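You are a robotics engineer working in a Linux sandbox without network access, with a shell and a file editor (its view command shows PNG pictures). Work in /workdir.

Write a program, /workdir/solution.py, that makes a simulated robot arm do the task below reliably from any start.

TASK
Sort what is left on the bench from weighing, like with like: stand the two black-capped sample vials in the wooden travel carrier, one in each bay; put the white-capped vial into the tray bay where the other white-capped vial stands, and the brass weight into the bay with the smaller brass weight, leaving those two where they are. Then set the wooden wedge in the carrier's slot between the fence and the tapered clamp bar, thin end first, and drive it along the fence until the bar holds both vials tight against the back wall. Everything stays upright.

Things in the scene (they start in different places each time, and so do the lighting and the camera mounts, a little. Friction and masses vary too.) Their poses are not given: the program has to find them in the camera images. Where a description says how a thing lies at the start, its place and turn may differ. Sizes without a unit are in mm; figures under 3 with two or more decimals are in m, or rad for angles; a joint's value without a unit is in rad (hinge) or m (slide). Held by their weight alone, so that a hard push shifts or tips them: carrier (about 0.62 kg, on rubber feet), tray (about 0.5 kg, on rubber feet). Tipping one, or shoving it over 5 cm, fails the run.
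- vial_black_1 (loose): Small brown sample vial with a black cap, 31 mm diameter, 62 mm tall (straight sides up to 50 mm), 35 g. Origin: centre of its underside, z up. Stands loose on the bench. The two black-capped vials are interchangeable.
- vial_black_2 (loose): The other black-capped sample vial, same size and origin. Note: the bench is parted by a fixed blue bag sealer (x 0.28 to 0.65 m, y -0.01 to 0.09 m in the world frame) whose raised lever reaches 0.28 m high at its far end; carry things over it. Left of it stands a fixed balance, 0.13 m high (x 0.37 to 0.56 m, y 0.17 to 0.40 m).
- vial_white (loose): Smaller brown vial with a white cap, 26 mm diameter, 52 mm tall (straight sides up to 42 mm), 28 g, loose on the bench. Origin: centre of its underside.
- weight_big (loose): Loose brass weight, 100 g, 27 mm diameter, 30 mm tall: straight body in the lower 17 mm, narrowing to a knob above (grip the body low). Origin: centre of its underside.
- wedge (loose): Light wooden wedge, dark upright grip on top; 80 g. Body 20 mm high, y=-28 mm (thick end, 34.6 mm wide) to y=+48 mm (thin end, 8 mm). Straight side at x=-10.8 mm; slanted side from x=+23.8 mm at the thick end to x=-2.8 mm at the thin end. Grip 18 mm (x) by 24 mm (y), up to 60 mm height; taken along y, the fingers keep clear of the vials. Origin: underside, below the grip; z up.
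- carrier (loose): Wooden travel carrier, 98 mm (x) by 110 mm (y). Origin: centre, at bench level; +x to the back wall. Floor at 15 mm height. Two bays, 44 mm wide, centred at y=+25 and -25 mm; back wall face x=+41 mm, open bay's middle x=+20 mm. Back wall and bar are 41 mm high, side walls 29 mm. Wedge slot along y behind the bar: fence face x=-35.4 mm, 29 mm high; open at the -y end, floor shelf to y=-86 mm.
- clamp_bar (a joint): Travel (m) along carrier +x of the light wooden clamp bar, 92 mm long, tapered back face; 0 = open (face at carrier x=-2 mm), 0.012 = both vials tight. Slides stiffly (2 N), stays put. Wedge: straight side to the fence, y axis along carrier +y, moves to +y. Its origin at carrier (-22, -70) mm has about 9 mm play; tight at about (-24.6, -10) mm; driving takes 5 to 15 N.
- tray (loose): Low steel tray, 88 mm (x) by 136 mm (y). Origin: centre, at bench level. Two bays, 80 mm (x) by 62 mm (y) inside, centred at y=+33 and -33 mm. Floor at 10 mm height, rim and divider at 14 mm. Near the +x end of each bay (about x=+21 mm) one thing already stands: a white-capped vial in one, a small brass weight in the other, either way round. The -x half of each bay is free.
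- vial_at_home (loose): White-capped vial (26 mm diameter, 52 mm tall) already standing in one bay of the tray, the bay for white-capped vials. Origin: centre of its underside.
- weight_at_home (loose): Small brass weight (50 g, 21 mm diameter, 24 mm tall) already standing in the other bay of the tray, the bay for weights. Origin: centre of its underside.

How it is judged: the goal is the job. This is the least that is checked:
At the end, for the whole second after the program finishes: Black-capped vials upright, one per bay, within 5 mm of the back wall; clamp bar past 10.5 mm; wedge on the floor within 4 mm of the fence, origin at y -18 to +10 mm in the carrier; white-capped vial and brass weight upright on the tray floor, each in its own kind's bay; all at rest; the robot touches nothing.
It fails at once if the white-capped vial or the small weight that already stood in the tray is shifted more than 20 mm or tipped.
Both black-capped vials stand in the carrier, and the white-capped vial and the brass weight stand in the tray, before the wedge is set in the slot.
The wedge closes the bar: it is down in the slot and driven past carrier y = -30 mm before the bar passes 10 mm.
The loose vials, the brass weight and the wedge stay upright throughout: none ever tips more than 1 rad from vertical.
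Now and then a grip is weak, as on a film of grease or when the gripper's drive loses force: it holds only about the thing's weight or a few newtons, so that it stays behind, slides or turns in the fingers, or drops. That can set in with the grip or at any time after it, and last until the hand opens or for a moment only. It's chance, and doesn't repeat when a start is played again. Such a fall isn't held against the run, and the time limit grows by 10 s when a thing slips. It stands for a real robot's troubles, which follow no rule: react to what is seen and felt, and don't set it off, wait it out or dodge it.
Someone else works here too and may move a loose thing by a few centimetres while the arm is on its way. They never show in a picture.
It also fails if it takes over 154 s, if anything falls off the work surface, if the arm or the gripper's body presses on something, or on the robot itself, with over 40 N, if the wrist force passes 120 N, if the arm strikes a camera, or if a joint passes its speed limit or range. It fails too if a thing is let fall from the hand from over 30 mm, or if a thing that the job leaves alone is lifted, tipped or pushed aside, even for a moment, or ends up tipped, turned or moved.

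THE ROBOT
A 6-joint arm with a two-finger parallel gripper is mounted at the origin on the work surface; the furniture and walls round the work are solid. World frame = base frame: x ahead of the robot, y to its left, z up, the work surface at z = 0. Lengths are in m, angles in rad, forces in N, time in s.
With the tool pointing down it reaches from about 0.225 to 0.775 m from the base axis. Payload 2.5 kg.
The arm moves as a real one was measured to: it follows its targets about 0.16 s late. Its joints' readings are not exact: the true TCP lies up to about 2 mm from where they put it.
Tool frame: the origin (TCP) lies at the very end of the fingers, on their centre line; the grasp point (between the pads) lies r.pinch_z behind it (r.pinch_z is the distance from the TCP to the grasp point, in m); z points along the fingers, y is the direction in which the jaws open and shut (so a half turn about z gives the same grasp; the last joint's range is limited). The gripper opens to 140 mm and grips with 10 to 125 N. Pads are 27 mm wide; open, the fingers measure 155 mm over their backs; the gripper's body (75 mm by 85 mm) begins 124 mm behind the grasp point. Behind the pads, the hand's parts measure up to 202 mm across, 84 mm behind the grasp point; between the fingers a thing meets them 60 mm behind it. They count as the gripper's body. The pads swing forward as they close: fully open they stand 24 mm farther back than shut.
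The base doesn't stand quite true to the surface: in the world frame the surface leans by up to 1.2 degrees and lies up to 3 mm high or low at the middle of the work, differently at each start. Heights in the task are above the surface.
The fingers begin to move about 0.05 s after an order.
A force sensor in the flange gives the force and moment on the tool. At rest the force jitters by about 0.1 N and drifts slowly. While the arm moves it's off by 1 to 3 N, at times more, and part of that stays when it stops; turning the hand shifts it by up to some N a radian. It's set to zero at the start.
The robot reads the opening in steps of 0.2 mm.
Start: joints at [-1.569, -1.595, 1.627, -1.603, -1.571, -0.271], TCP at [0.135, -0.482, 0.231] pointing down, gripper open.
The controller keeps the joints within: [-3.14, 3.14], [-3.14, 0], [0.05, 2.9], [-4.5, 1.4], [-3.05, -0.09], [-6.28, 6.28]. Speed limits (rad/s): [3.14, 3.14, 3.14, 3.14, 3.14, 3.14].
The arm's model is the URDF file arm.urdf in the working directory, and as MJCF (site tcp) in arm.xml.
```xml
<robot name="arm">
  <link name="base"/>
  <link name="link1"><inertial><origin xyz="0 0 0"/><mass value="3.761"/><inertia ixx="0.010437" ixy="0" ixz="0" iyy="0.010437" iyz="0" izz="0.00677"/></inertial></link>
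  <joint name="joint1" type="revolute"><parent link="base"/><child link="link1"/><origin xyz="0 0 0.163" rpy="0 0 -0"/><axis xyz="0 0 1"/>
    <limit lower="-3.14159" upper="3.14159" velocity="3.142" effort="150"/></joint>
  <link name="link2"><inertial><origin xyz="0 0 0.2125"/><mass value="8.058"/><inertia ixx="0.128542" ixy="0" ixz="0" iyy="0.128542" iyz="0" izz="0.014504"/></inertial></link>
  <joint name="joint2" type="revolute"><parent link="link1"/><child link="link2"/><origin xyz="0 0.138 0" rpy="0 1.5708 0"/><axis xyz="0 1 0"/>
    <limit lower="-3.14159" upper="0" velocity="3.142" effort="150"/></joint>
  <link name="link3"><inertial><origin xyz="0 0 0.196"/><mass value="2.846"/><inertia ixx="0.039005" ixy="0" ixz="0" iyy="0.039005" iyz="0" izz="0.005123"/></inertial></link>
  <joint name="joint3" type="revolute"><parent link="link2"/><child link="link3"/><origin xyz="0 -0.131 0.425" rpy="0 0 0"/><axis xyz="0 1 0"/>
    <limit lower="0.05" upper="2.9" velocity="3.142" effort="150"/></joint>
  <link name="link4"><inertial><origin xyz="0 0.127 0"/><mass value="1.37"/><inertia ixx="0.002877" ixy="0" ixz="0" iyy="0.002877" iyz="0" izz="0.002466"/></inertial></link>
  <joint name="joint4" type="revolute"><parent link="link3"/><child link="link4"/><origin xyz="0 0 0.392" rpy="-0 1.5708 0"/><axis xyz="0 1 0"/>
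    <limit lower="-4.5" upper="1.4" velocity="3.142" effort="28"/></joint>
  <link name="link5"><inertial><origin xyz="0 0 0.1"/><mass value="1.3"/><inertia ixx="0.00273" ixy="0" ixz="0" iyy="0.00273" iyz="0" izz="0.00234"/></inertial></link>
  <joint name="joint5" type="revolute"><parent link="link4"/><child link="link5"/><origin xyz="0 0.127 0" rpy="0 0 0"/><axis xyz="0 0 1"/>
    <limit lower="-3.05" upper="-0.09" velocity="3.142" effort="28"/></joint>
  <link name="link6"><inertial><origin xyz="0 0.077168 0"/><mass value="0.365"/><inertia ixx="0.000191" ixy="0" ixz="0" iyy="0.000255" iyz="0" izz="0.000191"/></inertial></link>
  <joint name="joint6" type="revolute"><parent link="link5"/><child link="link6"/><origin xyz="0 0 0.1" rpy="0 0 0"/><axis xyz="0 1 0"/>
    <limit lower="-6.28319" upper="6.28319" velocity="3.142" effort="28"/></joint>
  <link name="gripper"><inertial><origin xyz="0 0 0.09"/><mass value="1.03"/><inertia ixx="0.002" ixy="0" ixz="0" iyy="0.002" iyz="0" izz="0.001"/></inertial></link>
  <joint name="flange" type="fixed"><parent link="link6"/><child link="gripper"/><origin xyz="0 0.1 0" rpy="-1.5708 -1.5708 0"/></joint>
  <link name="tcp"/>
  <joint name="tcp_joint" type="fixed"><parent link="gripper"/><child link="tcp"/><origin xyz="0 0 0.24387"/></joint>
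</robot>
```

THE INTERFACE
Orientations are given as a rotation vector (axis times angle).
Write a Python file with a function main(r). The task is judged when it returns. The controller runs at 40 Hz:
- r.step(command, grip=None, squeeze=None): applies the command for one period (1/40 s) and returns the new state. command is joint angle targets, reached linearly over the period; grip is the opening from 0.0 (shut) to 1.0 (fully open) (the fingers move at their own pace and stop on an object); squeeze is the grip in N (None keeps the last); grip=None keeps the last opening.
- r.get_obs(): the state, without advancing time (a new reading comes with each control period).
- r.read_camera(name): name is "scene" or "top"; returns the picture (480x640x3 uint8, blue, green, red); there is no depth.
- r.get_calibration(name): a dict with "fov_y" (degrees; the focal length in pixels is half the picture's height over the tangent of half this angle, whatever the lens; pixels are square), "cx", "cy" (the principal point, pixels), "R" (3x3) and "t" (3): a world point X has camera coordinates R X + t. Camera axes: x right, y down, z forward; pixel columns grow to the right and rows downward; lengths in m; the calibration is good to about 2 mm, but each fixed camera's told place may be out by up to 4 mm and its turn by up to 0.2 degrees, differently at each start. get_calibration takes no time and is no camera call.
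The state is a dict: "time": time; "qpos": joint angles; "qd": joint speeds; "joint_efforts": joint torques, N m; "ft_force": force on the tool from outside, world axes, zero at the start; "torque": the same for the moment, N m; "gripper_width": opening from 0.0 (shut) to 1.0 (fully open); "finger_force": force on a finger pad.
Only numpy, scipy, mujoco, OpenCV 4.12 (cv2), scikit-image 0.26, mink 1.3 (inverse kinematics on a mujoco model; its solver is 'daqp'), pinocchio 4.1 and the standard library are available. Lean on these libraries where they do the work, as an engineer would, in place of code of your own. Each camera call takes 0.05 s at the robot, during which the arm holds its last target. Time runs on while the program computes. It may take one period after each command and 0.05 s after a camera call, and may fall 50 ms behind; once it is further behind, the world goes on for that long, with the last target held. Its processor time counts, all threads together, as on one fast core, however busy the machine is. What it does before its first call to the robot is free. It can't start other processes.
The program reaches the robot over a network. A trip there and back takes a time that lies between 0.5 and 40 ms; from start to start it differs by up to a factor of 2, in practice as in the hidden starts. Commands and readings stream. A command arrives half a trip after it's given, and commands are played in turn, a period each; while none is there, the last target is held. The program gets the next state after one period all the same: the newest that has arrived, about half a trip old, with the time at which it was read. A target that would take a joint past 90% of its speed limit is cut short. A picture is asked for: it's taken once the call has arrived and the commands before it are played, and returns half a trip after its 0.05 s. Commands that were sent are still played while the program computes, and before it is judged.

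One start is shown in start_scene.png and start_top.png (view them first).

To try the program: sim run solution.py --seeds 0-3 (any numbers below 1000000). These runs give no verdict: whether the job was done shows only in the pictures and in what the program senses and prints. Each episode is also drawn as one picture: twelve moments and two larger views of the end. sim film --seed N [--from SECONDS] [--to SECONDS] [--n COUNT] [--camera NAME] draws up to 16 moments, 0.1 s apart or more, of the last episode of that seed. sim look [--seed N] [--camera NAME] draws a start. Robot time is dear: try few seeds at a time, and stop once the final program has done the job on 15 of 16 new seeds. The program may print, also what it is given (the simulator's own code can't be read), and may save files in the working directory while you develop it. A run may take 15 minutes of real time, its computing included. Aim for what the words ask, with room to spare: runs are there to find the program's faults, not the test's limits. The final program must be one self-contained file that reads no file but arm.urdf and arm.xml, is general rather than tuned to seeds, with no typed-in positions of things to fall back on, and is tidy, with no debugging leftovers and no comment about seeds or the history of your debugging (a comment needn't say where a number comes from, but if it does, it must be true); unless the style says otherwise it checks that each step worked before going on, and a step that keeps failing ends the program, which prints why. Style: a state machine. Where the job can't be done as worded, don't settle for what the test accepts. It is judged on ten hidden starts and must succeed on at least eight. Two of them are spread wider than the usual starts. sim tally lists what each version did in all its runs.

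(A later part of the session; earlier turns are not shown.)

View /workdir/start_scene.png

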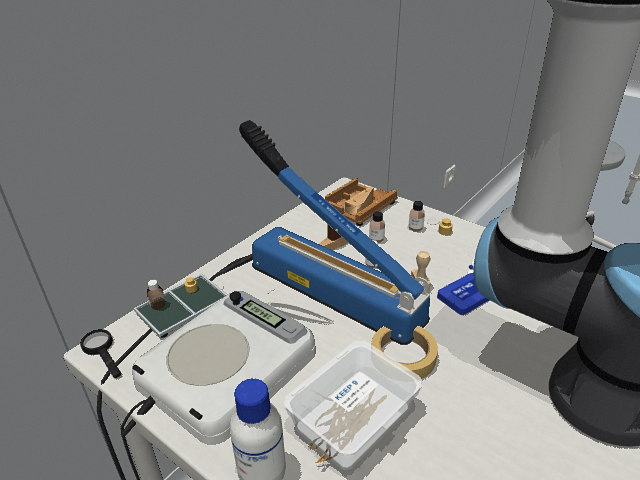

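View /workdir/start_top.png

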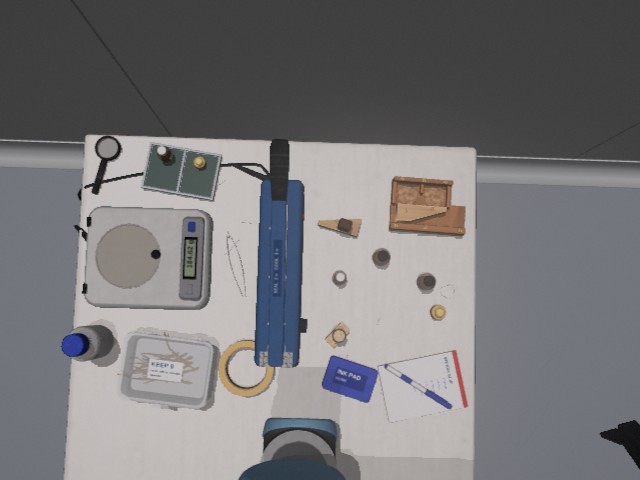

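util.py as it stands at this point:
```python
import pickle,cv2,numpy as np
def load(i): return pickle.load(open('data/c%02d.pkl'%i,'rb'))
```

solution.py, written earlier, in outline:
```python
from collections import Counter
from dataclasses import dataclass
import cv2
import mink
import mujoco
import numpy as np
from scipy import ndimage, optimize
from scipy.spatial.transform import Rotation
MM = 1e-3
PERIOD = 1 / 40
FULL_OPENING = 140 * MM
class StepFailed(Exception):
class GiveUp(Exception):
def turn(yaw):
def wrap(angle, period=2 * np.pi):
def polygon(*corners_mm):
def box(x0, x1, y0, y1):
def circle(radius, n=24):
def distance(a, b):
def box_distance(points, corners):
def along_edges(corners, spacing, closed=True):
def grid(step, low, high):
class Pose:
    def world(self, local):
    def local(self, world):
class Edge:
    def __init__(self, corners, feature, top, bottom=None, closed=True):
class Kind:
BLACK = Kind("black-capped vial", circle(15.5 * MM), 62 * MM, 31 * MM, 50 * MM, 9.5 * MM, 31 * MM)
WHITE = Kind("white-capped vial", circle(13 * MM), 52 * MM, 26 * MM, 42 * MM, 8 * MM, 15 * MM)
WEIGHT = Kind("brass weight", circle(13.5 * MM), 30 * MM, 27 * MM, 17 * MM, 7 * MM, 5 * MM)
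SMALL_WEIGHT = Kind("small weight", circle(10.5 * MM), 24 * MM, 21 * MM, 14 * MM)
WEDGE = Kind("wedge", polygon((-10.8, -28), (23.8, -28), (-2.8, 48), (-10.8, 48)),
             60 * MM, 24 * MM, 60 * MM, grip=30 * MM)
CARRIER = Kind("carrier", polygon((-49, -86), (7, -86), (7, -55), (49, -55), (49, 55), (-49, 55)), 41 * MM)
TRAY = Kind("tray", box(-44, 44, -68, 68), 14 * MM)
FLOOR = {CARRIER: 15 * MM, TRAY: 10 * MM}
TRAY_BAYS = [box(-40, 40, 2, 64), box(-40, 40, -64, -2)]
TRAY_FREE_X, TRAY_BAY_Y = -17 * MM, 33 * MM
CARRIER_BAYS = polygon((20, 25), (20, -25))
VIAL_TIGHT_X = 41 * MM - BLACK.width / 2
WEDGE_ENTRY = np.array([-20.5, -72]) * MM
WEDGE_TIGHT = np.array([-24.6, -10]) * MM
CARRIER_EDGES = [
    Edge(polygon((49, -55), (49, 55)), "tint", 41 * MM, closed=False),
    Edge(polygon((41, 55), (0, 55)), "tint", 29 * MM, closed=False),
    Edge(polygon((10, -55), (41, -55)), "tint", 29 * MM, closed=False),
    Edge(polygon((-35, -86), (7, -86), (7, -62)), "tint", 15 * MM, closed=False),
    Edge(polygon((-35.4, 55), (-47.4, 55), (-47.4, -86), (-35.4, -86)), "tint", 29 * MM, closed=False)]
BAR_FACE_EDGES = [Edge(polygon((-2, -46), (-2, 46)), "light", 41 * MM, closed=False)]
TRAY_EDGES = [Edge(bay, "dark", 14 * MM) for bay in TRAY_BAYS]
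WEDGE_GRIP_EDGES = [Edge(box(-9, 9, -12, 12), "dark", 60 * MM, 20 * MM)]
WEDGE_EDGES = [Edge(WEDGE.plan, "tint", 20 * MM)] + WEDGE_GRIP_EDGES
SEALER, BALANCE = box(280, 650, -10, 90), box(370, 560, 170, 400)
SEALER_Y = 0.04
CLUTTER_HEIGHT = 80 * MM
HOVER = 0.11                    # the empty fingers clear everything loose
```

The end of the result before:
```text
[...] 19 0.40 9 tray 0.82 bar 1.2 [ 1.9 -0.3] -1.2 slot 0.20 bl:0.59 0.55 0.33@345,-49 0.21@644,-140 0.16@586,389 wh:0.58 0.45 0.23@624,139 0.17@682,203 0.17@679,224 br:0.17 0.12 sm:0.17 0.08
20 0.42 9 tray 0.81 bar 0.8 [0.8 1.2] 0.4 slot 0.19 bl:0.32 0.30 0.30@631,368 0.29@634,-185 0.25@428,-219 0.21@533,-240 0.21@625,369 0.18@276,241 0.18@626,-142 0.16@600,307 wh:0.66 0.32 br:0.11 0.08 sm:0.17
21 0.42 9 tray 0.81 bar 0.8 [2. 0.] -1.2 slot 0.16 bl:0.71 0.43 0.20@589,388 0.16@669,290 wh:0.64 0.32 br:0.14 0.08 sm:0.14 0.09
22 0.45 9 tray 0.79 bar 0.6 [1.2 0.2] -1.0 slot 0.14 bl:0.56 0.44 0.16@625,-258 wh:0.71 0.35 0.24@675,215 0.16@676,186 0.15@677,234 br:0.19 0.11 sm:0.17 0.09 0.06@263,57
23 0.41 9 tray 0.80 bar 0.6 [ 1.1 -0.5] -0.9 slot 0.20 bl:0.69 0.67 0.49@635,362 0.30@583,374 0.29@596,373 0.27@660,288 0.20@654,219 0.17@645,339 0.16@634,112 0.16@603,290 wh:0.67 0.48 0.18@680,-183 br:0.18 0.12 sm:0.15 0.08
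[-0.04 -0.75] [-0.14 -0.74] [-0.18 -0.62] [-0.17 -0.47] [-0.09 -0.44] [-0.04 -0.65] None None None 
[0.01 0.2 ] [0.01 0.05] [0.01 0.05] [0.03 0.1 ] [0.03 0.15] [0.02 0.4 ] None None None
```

```bash
cd /workdir; cat > t3.py <<'E'
from solution import *
from util import load
far=np.array([[5.,5,0,.01]])
np.set_printoptions(precision=2,suppress=True,linewidth=200)
rows=[];tiles={BLACK:[],WHITE:[]}
for i in range(24):
    d=load(i); v=View(d['top'][0],Camera(d['top_cal']),Bench(),far)
    T=v.things([]); c=T[0].pose
    out=[]
    for (x,y,z) in [(45,40,41),(45,0,41),(45,-40,41),(-41.4,45,29),(-41.4,-10,29),(-41.4,-75,29),(-13,31,41),(-7,-20,41)]:
        g=grid(.25*MM,np.array([x-5,y-5])*MM,np.array([x+5,y+5])*MM)
        f=v.sample(v.features['yellow']-.6*v.features['warm'],v.bench.point(c.world(g),z*MM)); f=cv2.GaussianBlur(f,(0,0),3)
        w=np.clip(f-np.median(f)-.5*(f.max()-np.median(f)),0,None); out.append((g*w[...,None]).sum((0,1))/w.sum()/MM-(x,y))
    out=np.array(out); print(i,c.xy,out[:3].mean(0),out[3:6].mean(0),out[6:].mean(0), 'yaw',np.degrees((out[3,0]-out[5,0])/120).round(1))
    for k in (BLACK,WHITE):
      for j,t in enumerate(v.rounds(k,T[:2])[:4]):
        def ring(f,z,r): return v.at(f,v.camera.project(v.bench.point(t.pose.xy+circle(r*MM,16),t.base+z)))
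        R=k.width/2/MM
        cap=ring('log',k.height,5);s=1 if k is BLACK else -1
        st=np.sort(s*(ring('log',k.straight,R-(2 if s>0 else 2.5))-cap))
        wr=np.sort(ring('warm',k.straight,R-2.5)-ring('warm',k.height,3).mean())
        wo=np.sort(ring('warm',k.straight,R+8))
        rows.append((k.name[:2],j>=2,i,j,np.r_[t.pose.score,t.pose.xy,cap.mean(),cap.std(),ring('warm',k.height,3).mean(),st[[0,2,8]],wr[[1,4,8]],wo[8]]))
rows.sort(key=lambda r:r[:3])
for r in rows:
  if not r[1] and r[4][0]>.5: continue
  print(*r)
E
python3 t3.py
```

```text
0 [ 0.63 -0.11] [ 0.45 -0.37] [-0.08 -0.62] [ 1.17 -1.11] yaw -0.3
1 [0.63 0.23] [0.39 0.13] [0.47 0.34] [-0.76 -0.16] yaw -0.2
2 [ 0.63 -0.24] [-0.06 -1.59] [ 0.41 -1.53] [ 0.46 -2.29] yaw -0.1
3 [0.63 0.23] [0.46 0.34] [-0.04 -0.36] [-0.69 -0.29] yaw 0.0
4 [0.62 0.21] [ 0.06 -0.06] [0.14 0.15] [ 1.08 -0.41] yaw -0.2
5 [ 0.6 -0.2] [ 0.22 -0.33] [-0.02 -0.66] [ 0.33 -0.86] yaw -0.1
6 [ 0.64 -0.12] [ 0.08 -0.02] [ 0.08 -0.15] [-0.45 -0.74] yaw -0.1
7 [0.63 0.21] [0.19 0.32] [-0.29 -0.21] [-0.28 -0.73] yaw 0.0
8 [ 0.62 -0.12] [-0.12 -0.36] [-0.07 -1.02] [ 0.5  -0.84] yaw 0.0
9 [0.64 0.25] [-0.03  0.11] [0.69 0.55] [ 0.42 -0.27] yaw 0.2
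10 [ 0.62 -0.2 ] [-0.13 -1.53] [-0.12 -1.35] [ 0.87 -2.28] yaw -0.0
11 [ 0.62 -0.09] [-0.02 -0.41] [ 0.18 -0.38] [ 0.16 -1.13] yaw -0.5
12 [0.63 0.23] [0.13 0.15] [ 0.13 -0.02] [ 0.84 -0.25] yaw 0.1
13 [0.63 0.27] [0.36 0.26] [0.29 0.48] [ 1.56 -0.27] yaw -0.4
14 [0.63 0.24] [0.8  0.27] [0.39 0.81] [-0.14 -0.21] yaw -0.1
15 [ 0.54 -0.17] [-0.29 -0.89] [ 0.04 -1.05] [ 0.85 -1.69] yaw -0.2
16 [0.64 0.2 ] [0.21 0.46] [0.26 0.38] [ 0.74 -0.05] yaw -0.2
17 [ 0.62 -0.1 ] [ 0.16 -0.59] [ 0.09 -0.4 ] [-1.09 -1.2 ] yaw 0.2
18 [0.64 0.24] [0.09 0.67] [0.01 0.38] [-1.31  0.63] yaw -0.7
19 [0.63 0.21] [0.21 0.16] [-0.35 -0.19] [ 0.42 -0.61] yaw -0.5
20 [0.63 0.26] [0.71 0.99] [0.53 0.86] [0.16 0.24] yaw 0.2
21 [ 0.52 -0.21] [ 0.38 -0.44] [-0.21 -1.  ] [ 0.51 -1.14] yaw -0.0
22 [0.63 0.21] [-0.05  0.31] [0.3  0.48] [ 0.03 -0.  ] yaw 0.1
23 [ 0.63 -0.22] [ 0.68 -0.93] [ 0.01 -0.64] [ 0.11 -1.7 ] yaw 0.1
bl False 3 1 [ 0.45  0.63  0.37 -1.11  0.61 -0.01 -0.29 -0.04  0.3  -0.01  0.01  0.01 -0.  ]
bl False 6 0 [ 0.42  0.55 -0.24 -0.93  0.01  0.01  0.32  0.32  0.65  0.    0.02  0.07  0.  ]
bl False 6 1 [ 0.35  0.45 -0.29 -0.94  0.02 -0.    0.29  0.31  0.49  0.02  0.04  0.1   0.  ]
bl False 7 1 [ 0.44  0.41 -0.15 -1.37  0.08 -0.   -0.07  0.13  0.96  0.    0.01  0.09  0.  ]
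bl False 8 1 [ 0.45  0.44 -0.14 -1.34  0.03  0.04 -0.08  0.11  0.95 -0.04 -0.03  0.08  0.  ]
bl False 10 1 [ 0.46  0.43 -0.26 -1.13  0.04 -0.01  0.31  0.32  0.79  0.04  0.06  0.11  0.  ]
bl False 13 0 [ 0.37  0.42 -0.06 -0.92  0.14 -0.01 -0.03  0.05  0.65  0.    0.01  0.01  0.  ]
bl False 13 1 [ 0.35  0.54 -0.27 -1.02  0.02 -0.01  0.17  0.2   0.67  0.01  0.04  0.09 -0.  ]
bl False 15 0 [ 0.37  0.35 -0.24 -0.89  0.02  0.01  0.23  0.29  0.57  0.01  0.02  0.07  0.  ]
bl False 15 1 [ 0.33  0.51 -0.06 -0.91  0.02  0.01  0.12  0.15  0.71 -0.01 -0.01  0.05  0.  ]
bl False 17 0 [ 0.43  0.58 -0.25 -1.04  0.01 -0.    0.29  0.32  0.75  0.    0.03  0.08  0.  ]
bl False 17 1 [ 0.35  0.37 -0.24 -0.98  0.02 -0.    0.19  0.29  0.64  0.03  0.04  0.09  0.  ]
bl False 18 1 [ 0.45  0.43 -0.2  -1.36  0.05 -0.02  0.29  0.35  0.59  0.06  0.1   0.18 -0.  ]
bl False 20 0 [ 0.32  0.61 -0.08 -1.32  0.02 -0.06  0.14  0.46  0.98 -0.03  0.01  0.02 -0.  ]
bl False 20 1 [ 0.3   0.58  0.38 -1.11  0.4  -0.01 -0.79  0.05  0.87 -0.01  0.01  0.01  0.  ]
bl False 21 1 [ 0.43  0.61 -0.13 -1.07  0.02 -0.    0.31  0.33  0.73  0.03  0.04  0.08  0.  ]
bl False 22 1 [ 0.44  0.45 -0.13 -1.18  0.17  0.07 -0.21 -0.11  0.81 -0.07 -0.06 -0.04  0.  ]
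bl True 0 2 [ 0.34  0.59  0.38 -1.09  0.52 -0.01 -0.96 -0.05  1.02 -0.    0.01  0.01 -0.  ]
bl True 0 3 [ 0.3   0.64  0.37 -1.15  0.63 -0.02 -0.37  0.08  0.72  0.    0.01  0.02 -0.  ]
bl True 1 2 [ 0.31  0.58  0.39 -1.02  0.59 -0.01 -1.07 -0.04  0.77 -0.01  0.    0.01  0.  ]
bl True 1 3 [ 0.29  0.63  0.38 -1.02  0.66 -0.02 -0.6  -0.02  0.09 -0.    0.    0.02 -0.  ]
bl True 2 2 [ 0.36  0.64  0.14 -0.95  0.25 -0.06 -0.11 -0.03  0.48 -0.    0.03  0.03 -0.  ]
bl True 2 3 [ 0.32  0.64  0.37 -1.43  0.31 -0.02 -0.45  0.08  1.01 -0.    0.    0.02  0.  ]
bl True 3 2 [ 0.43  0.45 -0.07 -1.19  0.13  0.06 -0.08 -0.01  1.04 -0.08 -0.06 -0.06 -0.  ]
bl True 3 3 [ 0.32  0.58  0.38 -1.09  0.53 -0.01 -0.89  0.02  0.99 -0.02  0.    0.01 -0.  ]
bl True 5 2 [ 0.16  0.65  0.17 -0.7   0.04 -0.02  0.01  0.03  0.46  0.    0.02  0.03 -0.  ]
bl True 7 2 [ 0.37  0.59  0.39 -1.11  0.59 -0.   -0.75 -0.02  0.91 -0.02  0.    0.01  0.01]
bl True 7 3 [ 0.37  0.57  0.4  -0.55  0.73  0.01 -0.66 -0.18  0.06 -0.07 -0.03 -0.   -0.02]
bl True 10 2 [ 0.19  0.35 -0.05 -0.5   0.07 -0.   -0.05  0.03  0.46  0.    0.    0.    0.  ]
bl True 10 3 [ 0.18  0.64  0.37 -1.02  0.41 -0.01 -0.17  0.06  0.5  -0.    0.    0.01 -0.  ]
bl True 11 2 [ 0.36  0.62  0.36 -1.26  0.43 -0.02 -0.44  0.13  0.69 -0.01 -0.    0.02 -0.  ]
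bl True 11 3 [ 0.34  0.57  0.37 -1.12  0.46 -0.01  0.02  0.09  0.81 -0.01  0.01  0.01  0.  ]
bl True 12 2 [ 0.47  0.63  0.37 -1.22  0.56 -0.   -0.31  0.1   0.4   0.    0.01  0.02  0.02]
bl True 12 3 [ 0.34  0.59  0.39 -1.12  0.54  0.   -0.7  -0.06  1.01 -0.01  0.01  0.02  0.02]
bl True 14 2 [ 0.34  0.58  0.39 -1.04  0.54 -0.02 -0.61 -0.04  1.15  0.    0.02  0.02 -0.  ]
bl True 14 3 [ 0.34  0.63  0.37 -1.14  0.58 -0.01 -0.21  0.12  0.46 -0.    0.    0.01 -0.  ]
bl True 16 2 [ 0.28  0.63  0.36 -1.25  0.55  0.01 -0.32 -0.02  0.56  0.    0.01  0.01  0.02]
bl True 16 3 [ 0.22  0.58  0.38 -1.    0.56  0.02 -1.06 -0.12  0.7  -0.01 -0.    0.    0.03]
bl True 17 2 [ 0.3   0.44 -0.27 -0.95  0.14  0.14 -0.1   0.    0.59 -0.14 -0.04  0.02  0.  ]
bl True 17 3 [ 0.26  0.58  0.39 -0.8   0.44 -0.01 -0.78  0.    0.61 -0.01  0.01  0.01  0.  ]
bl True 18 2 [ 0.42  0.59  0.39 -1.01  0.54 -0.01 -0.9  -0.02  0.71 -0.01  0.01  0.01  0.  ]
bl True 18 3 [ 0.39  0.63  0.37 -1.41  0.29 -0.02  0.02  0.15  1.21 -0.    0.01  0.02 -0.  ]
bl True 19 2 [ 0.33  0.35 -0.05 -0.57  0.11  0.03  0.09  0.11  0.55 -0.03 -0.03  0.02  0.  ]
bl True 19 3 [ 0.21  0.64 -0.14 -0.73  0.01 -0.06  0.01  0.02  0.46 -0.    0.03  0.04 -0.  ]
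bl True 20 2 [ 0.3   0.63  0.37 -1.11  0.4  -0.02 -0.4   0.09  0.56 -0.01  0.01  0.02  0.  ]
bl True 20 3 [ 0.29  0.63 -0.19 -0.85  0.05 -0.07  0.01  0.06  0.83 -0.    0.03  0.04  0.  ]
bl True 21 2 [ 0.2   0.59  0.39 -0.77  0.4  -0.01 -0.73 -0.    0.5  -0.01  0.01  0.01 -0.  ]
bl True 21 3 [ 0.16  0.67  0.29 -0.73  0.07 -0.05  0.01  0.08  0.35  0.    0.02  0.04 -0.  ]
bl True 22 2 [ 0.16  0.63 -0.26 -0.69  0.07 -0.02  0.    0.13  0.47  0.    0.01  0.02  0.  ]
bl True 23 2 [ 0.49  0.64  0.36 -1.25  0.49 -0.02 -0.55  0.21  0.52  0.01  0.01  0.01 -0.  ]
bl True 23 3 [ 0.3   0.58  0.37 -1.12  0.48 -0.01  0.08  0.16  0.81  0.    0.01  0.01  0.  ]
wh False 0 1 [ 0.47  0.67  0.2   0.1   0.02 -0.01  0.07  0.21  1.03 -0.    0.05  0.16 -0.03]
wh False 1 1 [ 0.27  0.48 -0.28  0.09  0.02 -0.01  0.08  0.17  0.6   0.01  0.05  0.1  -0.  ]
wh False 4 0 [ 0.48  0.63 -0.26  0.04  0.01 -0.01  0.08  0.27  1.03  0.01  0.06  0.21  0.  ]
wh False 4 1 [ 0.38  0.44 -0.18  0.04  0.01 -0.01  0.23  0.38  0.83  0.08  0.13  0.19  0.  ]
wh False 5 1 [ 0.33  0.36 -0.27  0.03  0.01 -0.    0.1   0.19  0.79  0.03  0.06  0.17  0.  ]
wh False 6 0 [ 0.37  0.66  0.26  0.03  0.01  0.    0.05  0.2   0.95  0.    0.02  0.13 -0.  ]
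wh False 6 1 [ 0.31  0.38 -0.26  0.04  0.01 -0.    0.23  0.26  0.6   0.03  0.05  0.09  0.  ]
wh False 8 1 [ 0.43  0.41 -0.21  0.06  0.01 -0.04  0.23  0.34  0.88  0.07  0.12  0.22  0.  ]
wh False 9 0 [ 0.47  0.65 -0.08  0.03  0.02 -0.    0.12  0.25  0.98  0.02  0.08  0.15 -0.02]
wh False 9 1 [ 0.35  0.45 -0.18  0.04  0.02 -0.    0.22  0.37  0.75  0.04  0.08  0.14  0.  ]
wh False 10 0 [ 0.43  0.65  0.25  0.07  0.01 -0.01  0.12  0.25  0.99 -0.01  0.01  0.12 -0.03]
wh False 10 1 [ 0.29  0.36 -0.24  0.11  0.01 -0.01  0.15  0.27  0.55  0.03  0.06  0.09  0.  ]
wh False 12 1 [ 0.45  0.42 -0.06  0.05  0.01 -0.01  0.44  0.48  0.76  0.09  0.11  0.13  0.01]
wh False 13 1 [ 0.29  0.52 -0.21  0.09  0.01 -0.01  0.19  0.23  0.68  0.03  0.06  0.09  0.  ]
wh False 14 1 [ 0.33  0.55 -0.28  0.14  0.02 -0.01  0.06  0.2   0.89  0.01  0.07  0.14  0.  ]
wh False 15 0 [ 0.44  0.65  0.26  0.03  0.01 -0.    0.1   0.19  0.91  0.    0.02  0.11  0.  ]
wh False 15 1 [ 0.22  0.47 -0.29  0.03  0.02  0.    0.04  0.12  0.59  0.01  0.06  0.1   0.  ]
wh False 16 1 [ 0.46  0.41 -0.12  0.04  0.01 -0.    0.47  0.51  0.82  0.1   0.14  0.16  0.01]
wh False 17 1 [ 0.35  0.51 -0.16  0.08  0.02 -0.02  0.36  0.42  0.67  0.05  0.08  0.11  0.  ]
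wh False 19 1 [ 0.45  0.53 -0.07  0.1   0.02 -0.01  0.33  0.52  0.84  0.05  0.06  0.12  0.  ]
wh False 20 1 [ 0.32  0.47 -0.13  0.14  0.01 -0.01  0.26  0.3   0.69  0.07  0.08  0.1   0.  ]
wh False 21 1 [ 0.32  0.43 -0.17  0.07  0.01 -0.02  0.24  0.31  0.47  0.07  0.09  0.1  -0.  ]
wh False 22 1 [ 0.35  0.41 -0.27  0.04  0.02 -0.01  0.11  0.24  0.77  0.03  0.08  0.17  0.01]
wh False 23 1 [ 0.48  0.49 -0.18  0.15  0.01 -0.01  0.38  0.46  0.7   0.02  0.06  0.13 -0.  ]
wh True 0 2 [ 0.2   0.68 -0.07 -0.16  0.2   0.12  0.    0.03  0.31 -0.12 -0.12  0.03  0.  ]
wh True 1 2 [ 0.24  0.67  0.23 -0.04  0.07  0.   -0.01  0.02  0.49 -0.02 -0.    0.01  0.2 ]
wh True 1 3 [ 0.19  0.67  0.2  -0.27  0.22  0.16 -0.02  0.05  0.64 -0.17 -0.16  0.13  0.03]
wh True 2 2 [ 0.24  0.68 -0.21 -0.16  0.16  0.05 -0.    0.03  0.43 -0.05 -0.05  0.22  0.  ]
wh True 2 3 [ 0.2   0.62 -0.3  -0.16  0.19  0.   -0.    0.11  0.41 -0.01  0.    0.1   0.23]
wh True 4 2 [ 0.18  0.62  0.14  0.03  0.01  0.02 -0.   -0.    0.56 -0.02 -0.01  0.04  0.34]
wh True 7 2 [ 0.48  0.63  0.14  0.01  0.05  0.    0.    0.6   0.88 -0.01 -0.    0.11  0.33]
wh True 7 3 [ 0.25  0.68  0.22 -0.29  0.31  0.13 -0.19  0.07  0.39 -0.13 -0.12  0.17  0.24]
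wh True 8 2 [ 0.16  0.68 -0.15 -0.    0.07  0.01 -0.01  0.    0.38 -0.01  0.01  0.04  0.06]
wh True 9 2 [ 0.29  0.68  0.29 -0.21  0.24  0.13  0.01  0.04  0.56 -0.11 -0.1   0.16  0.03]
wh True 9 3 [ 0.24  0.68  0.27 -0.32  0.28  0.17 -0.    0.13  0.78 -0.16 -0.14  0.11  0.25]
wh True 11 2 [ 0.24  0.67 -0.06 -0.16  0.22  0.11  0.    0.02  0.39 -0.11 -0.11  0.18  0.  ]
wh True 12 2 [ 0.32  0.62  0.15  0.01  0.04  0.02  0.    0.03  0.6  -0.01 -0.    0.06  0.32]
wh True 12 3 [ 0.25  0.68  0.22 -0.2   0.24  0.11  0.    0.03  0.4  -0.1  -0.1   0.18  0.25]
wh True 13 2 [ 0.19  0.68  0.3  -0.17  0.16  0.05 -0.01  0.07  0.44 -0.05 -0.05  0.11  0.  ]
wh True 13 3 [ 0.18  0.62  0.2  -0.19  0.27  0.03 -0.12 -0.01  0.14 -0.03 -0.03  0.02  0.22]
wh True 14 2 [ 0.19  0.67  0.26 -0.25  0.25  0.13 -0.    0.04  0.45 -0.14 -0.14  0.14  0.24]
wh True 14 3 [ 0.17  0.67  0.29 -0.14  0.2   0.06  0.01  0.02  0.28 -0.06 -0.06  0.23  0.  ]
wh True 16 2 [ 0.15  0.68  0.16 -0.29  0.14  0.19  0.04  0.08  0.65 -0.17 -0.16  0.12  0.24]
wh True 18 2 [ 0.17  0.68  0.19 -0.21  0.19  0.12 -0.    0.1   0.42 -0.13 -0.12  0.16  0.  ]
wh True 19 2 [ 0.23  0.62  0.14 -0.01  0.04  0.    0.    0.01  0.48  0.    0.    0.03  0.28]
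wh True 19 3 [ 0.17  0.68  0.2  -0.19  0.25  0.   -0.03 -0.02  0.24 -0.01 -0.    0.    0.03]
wh True 22 2 [ 0.24  0.68  0.22 -0.19  0.23  0.15 -0.    0.04  0.45 -0.13 -0.11  0.19  0.28]
wh True 22 3 [ 0.16  0.68  0.19 -0.28  0.26  0.19 -0.17  0.07  0.46 -0.16 -0.15  0.13  0.28]
wh True 23 2 [ 0.18  0.68 -0.18 -0.24  0.14  0.08 -0.01  0.02  0.35 -0.09 -0.08  0.21  0.01]
```

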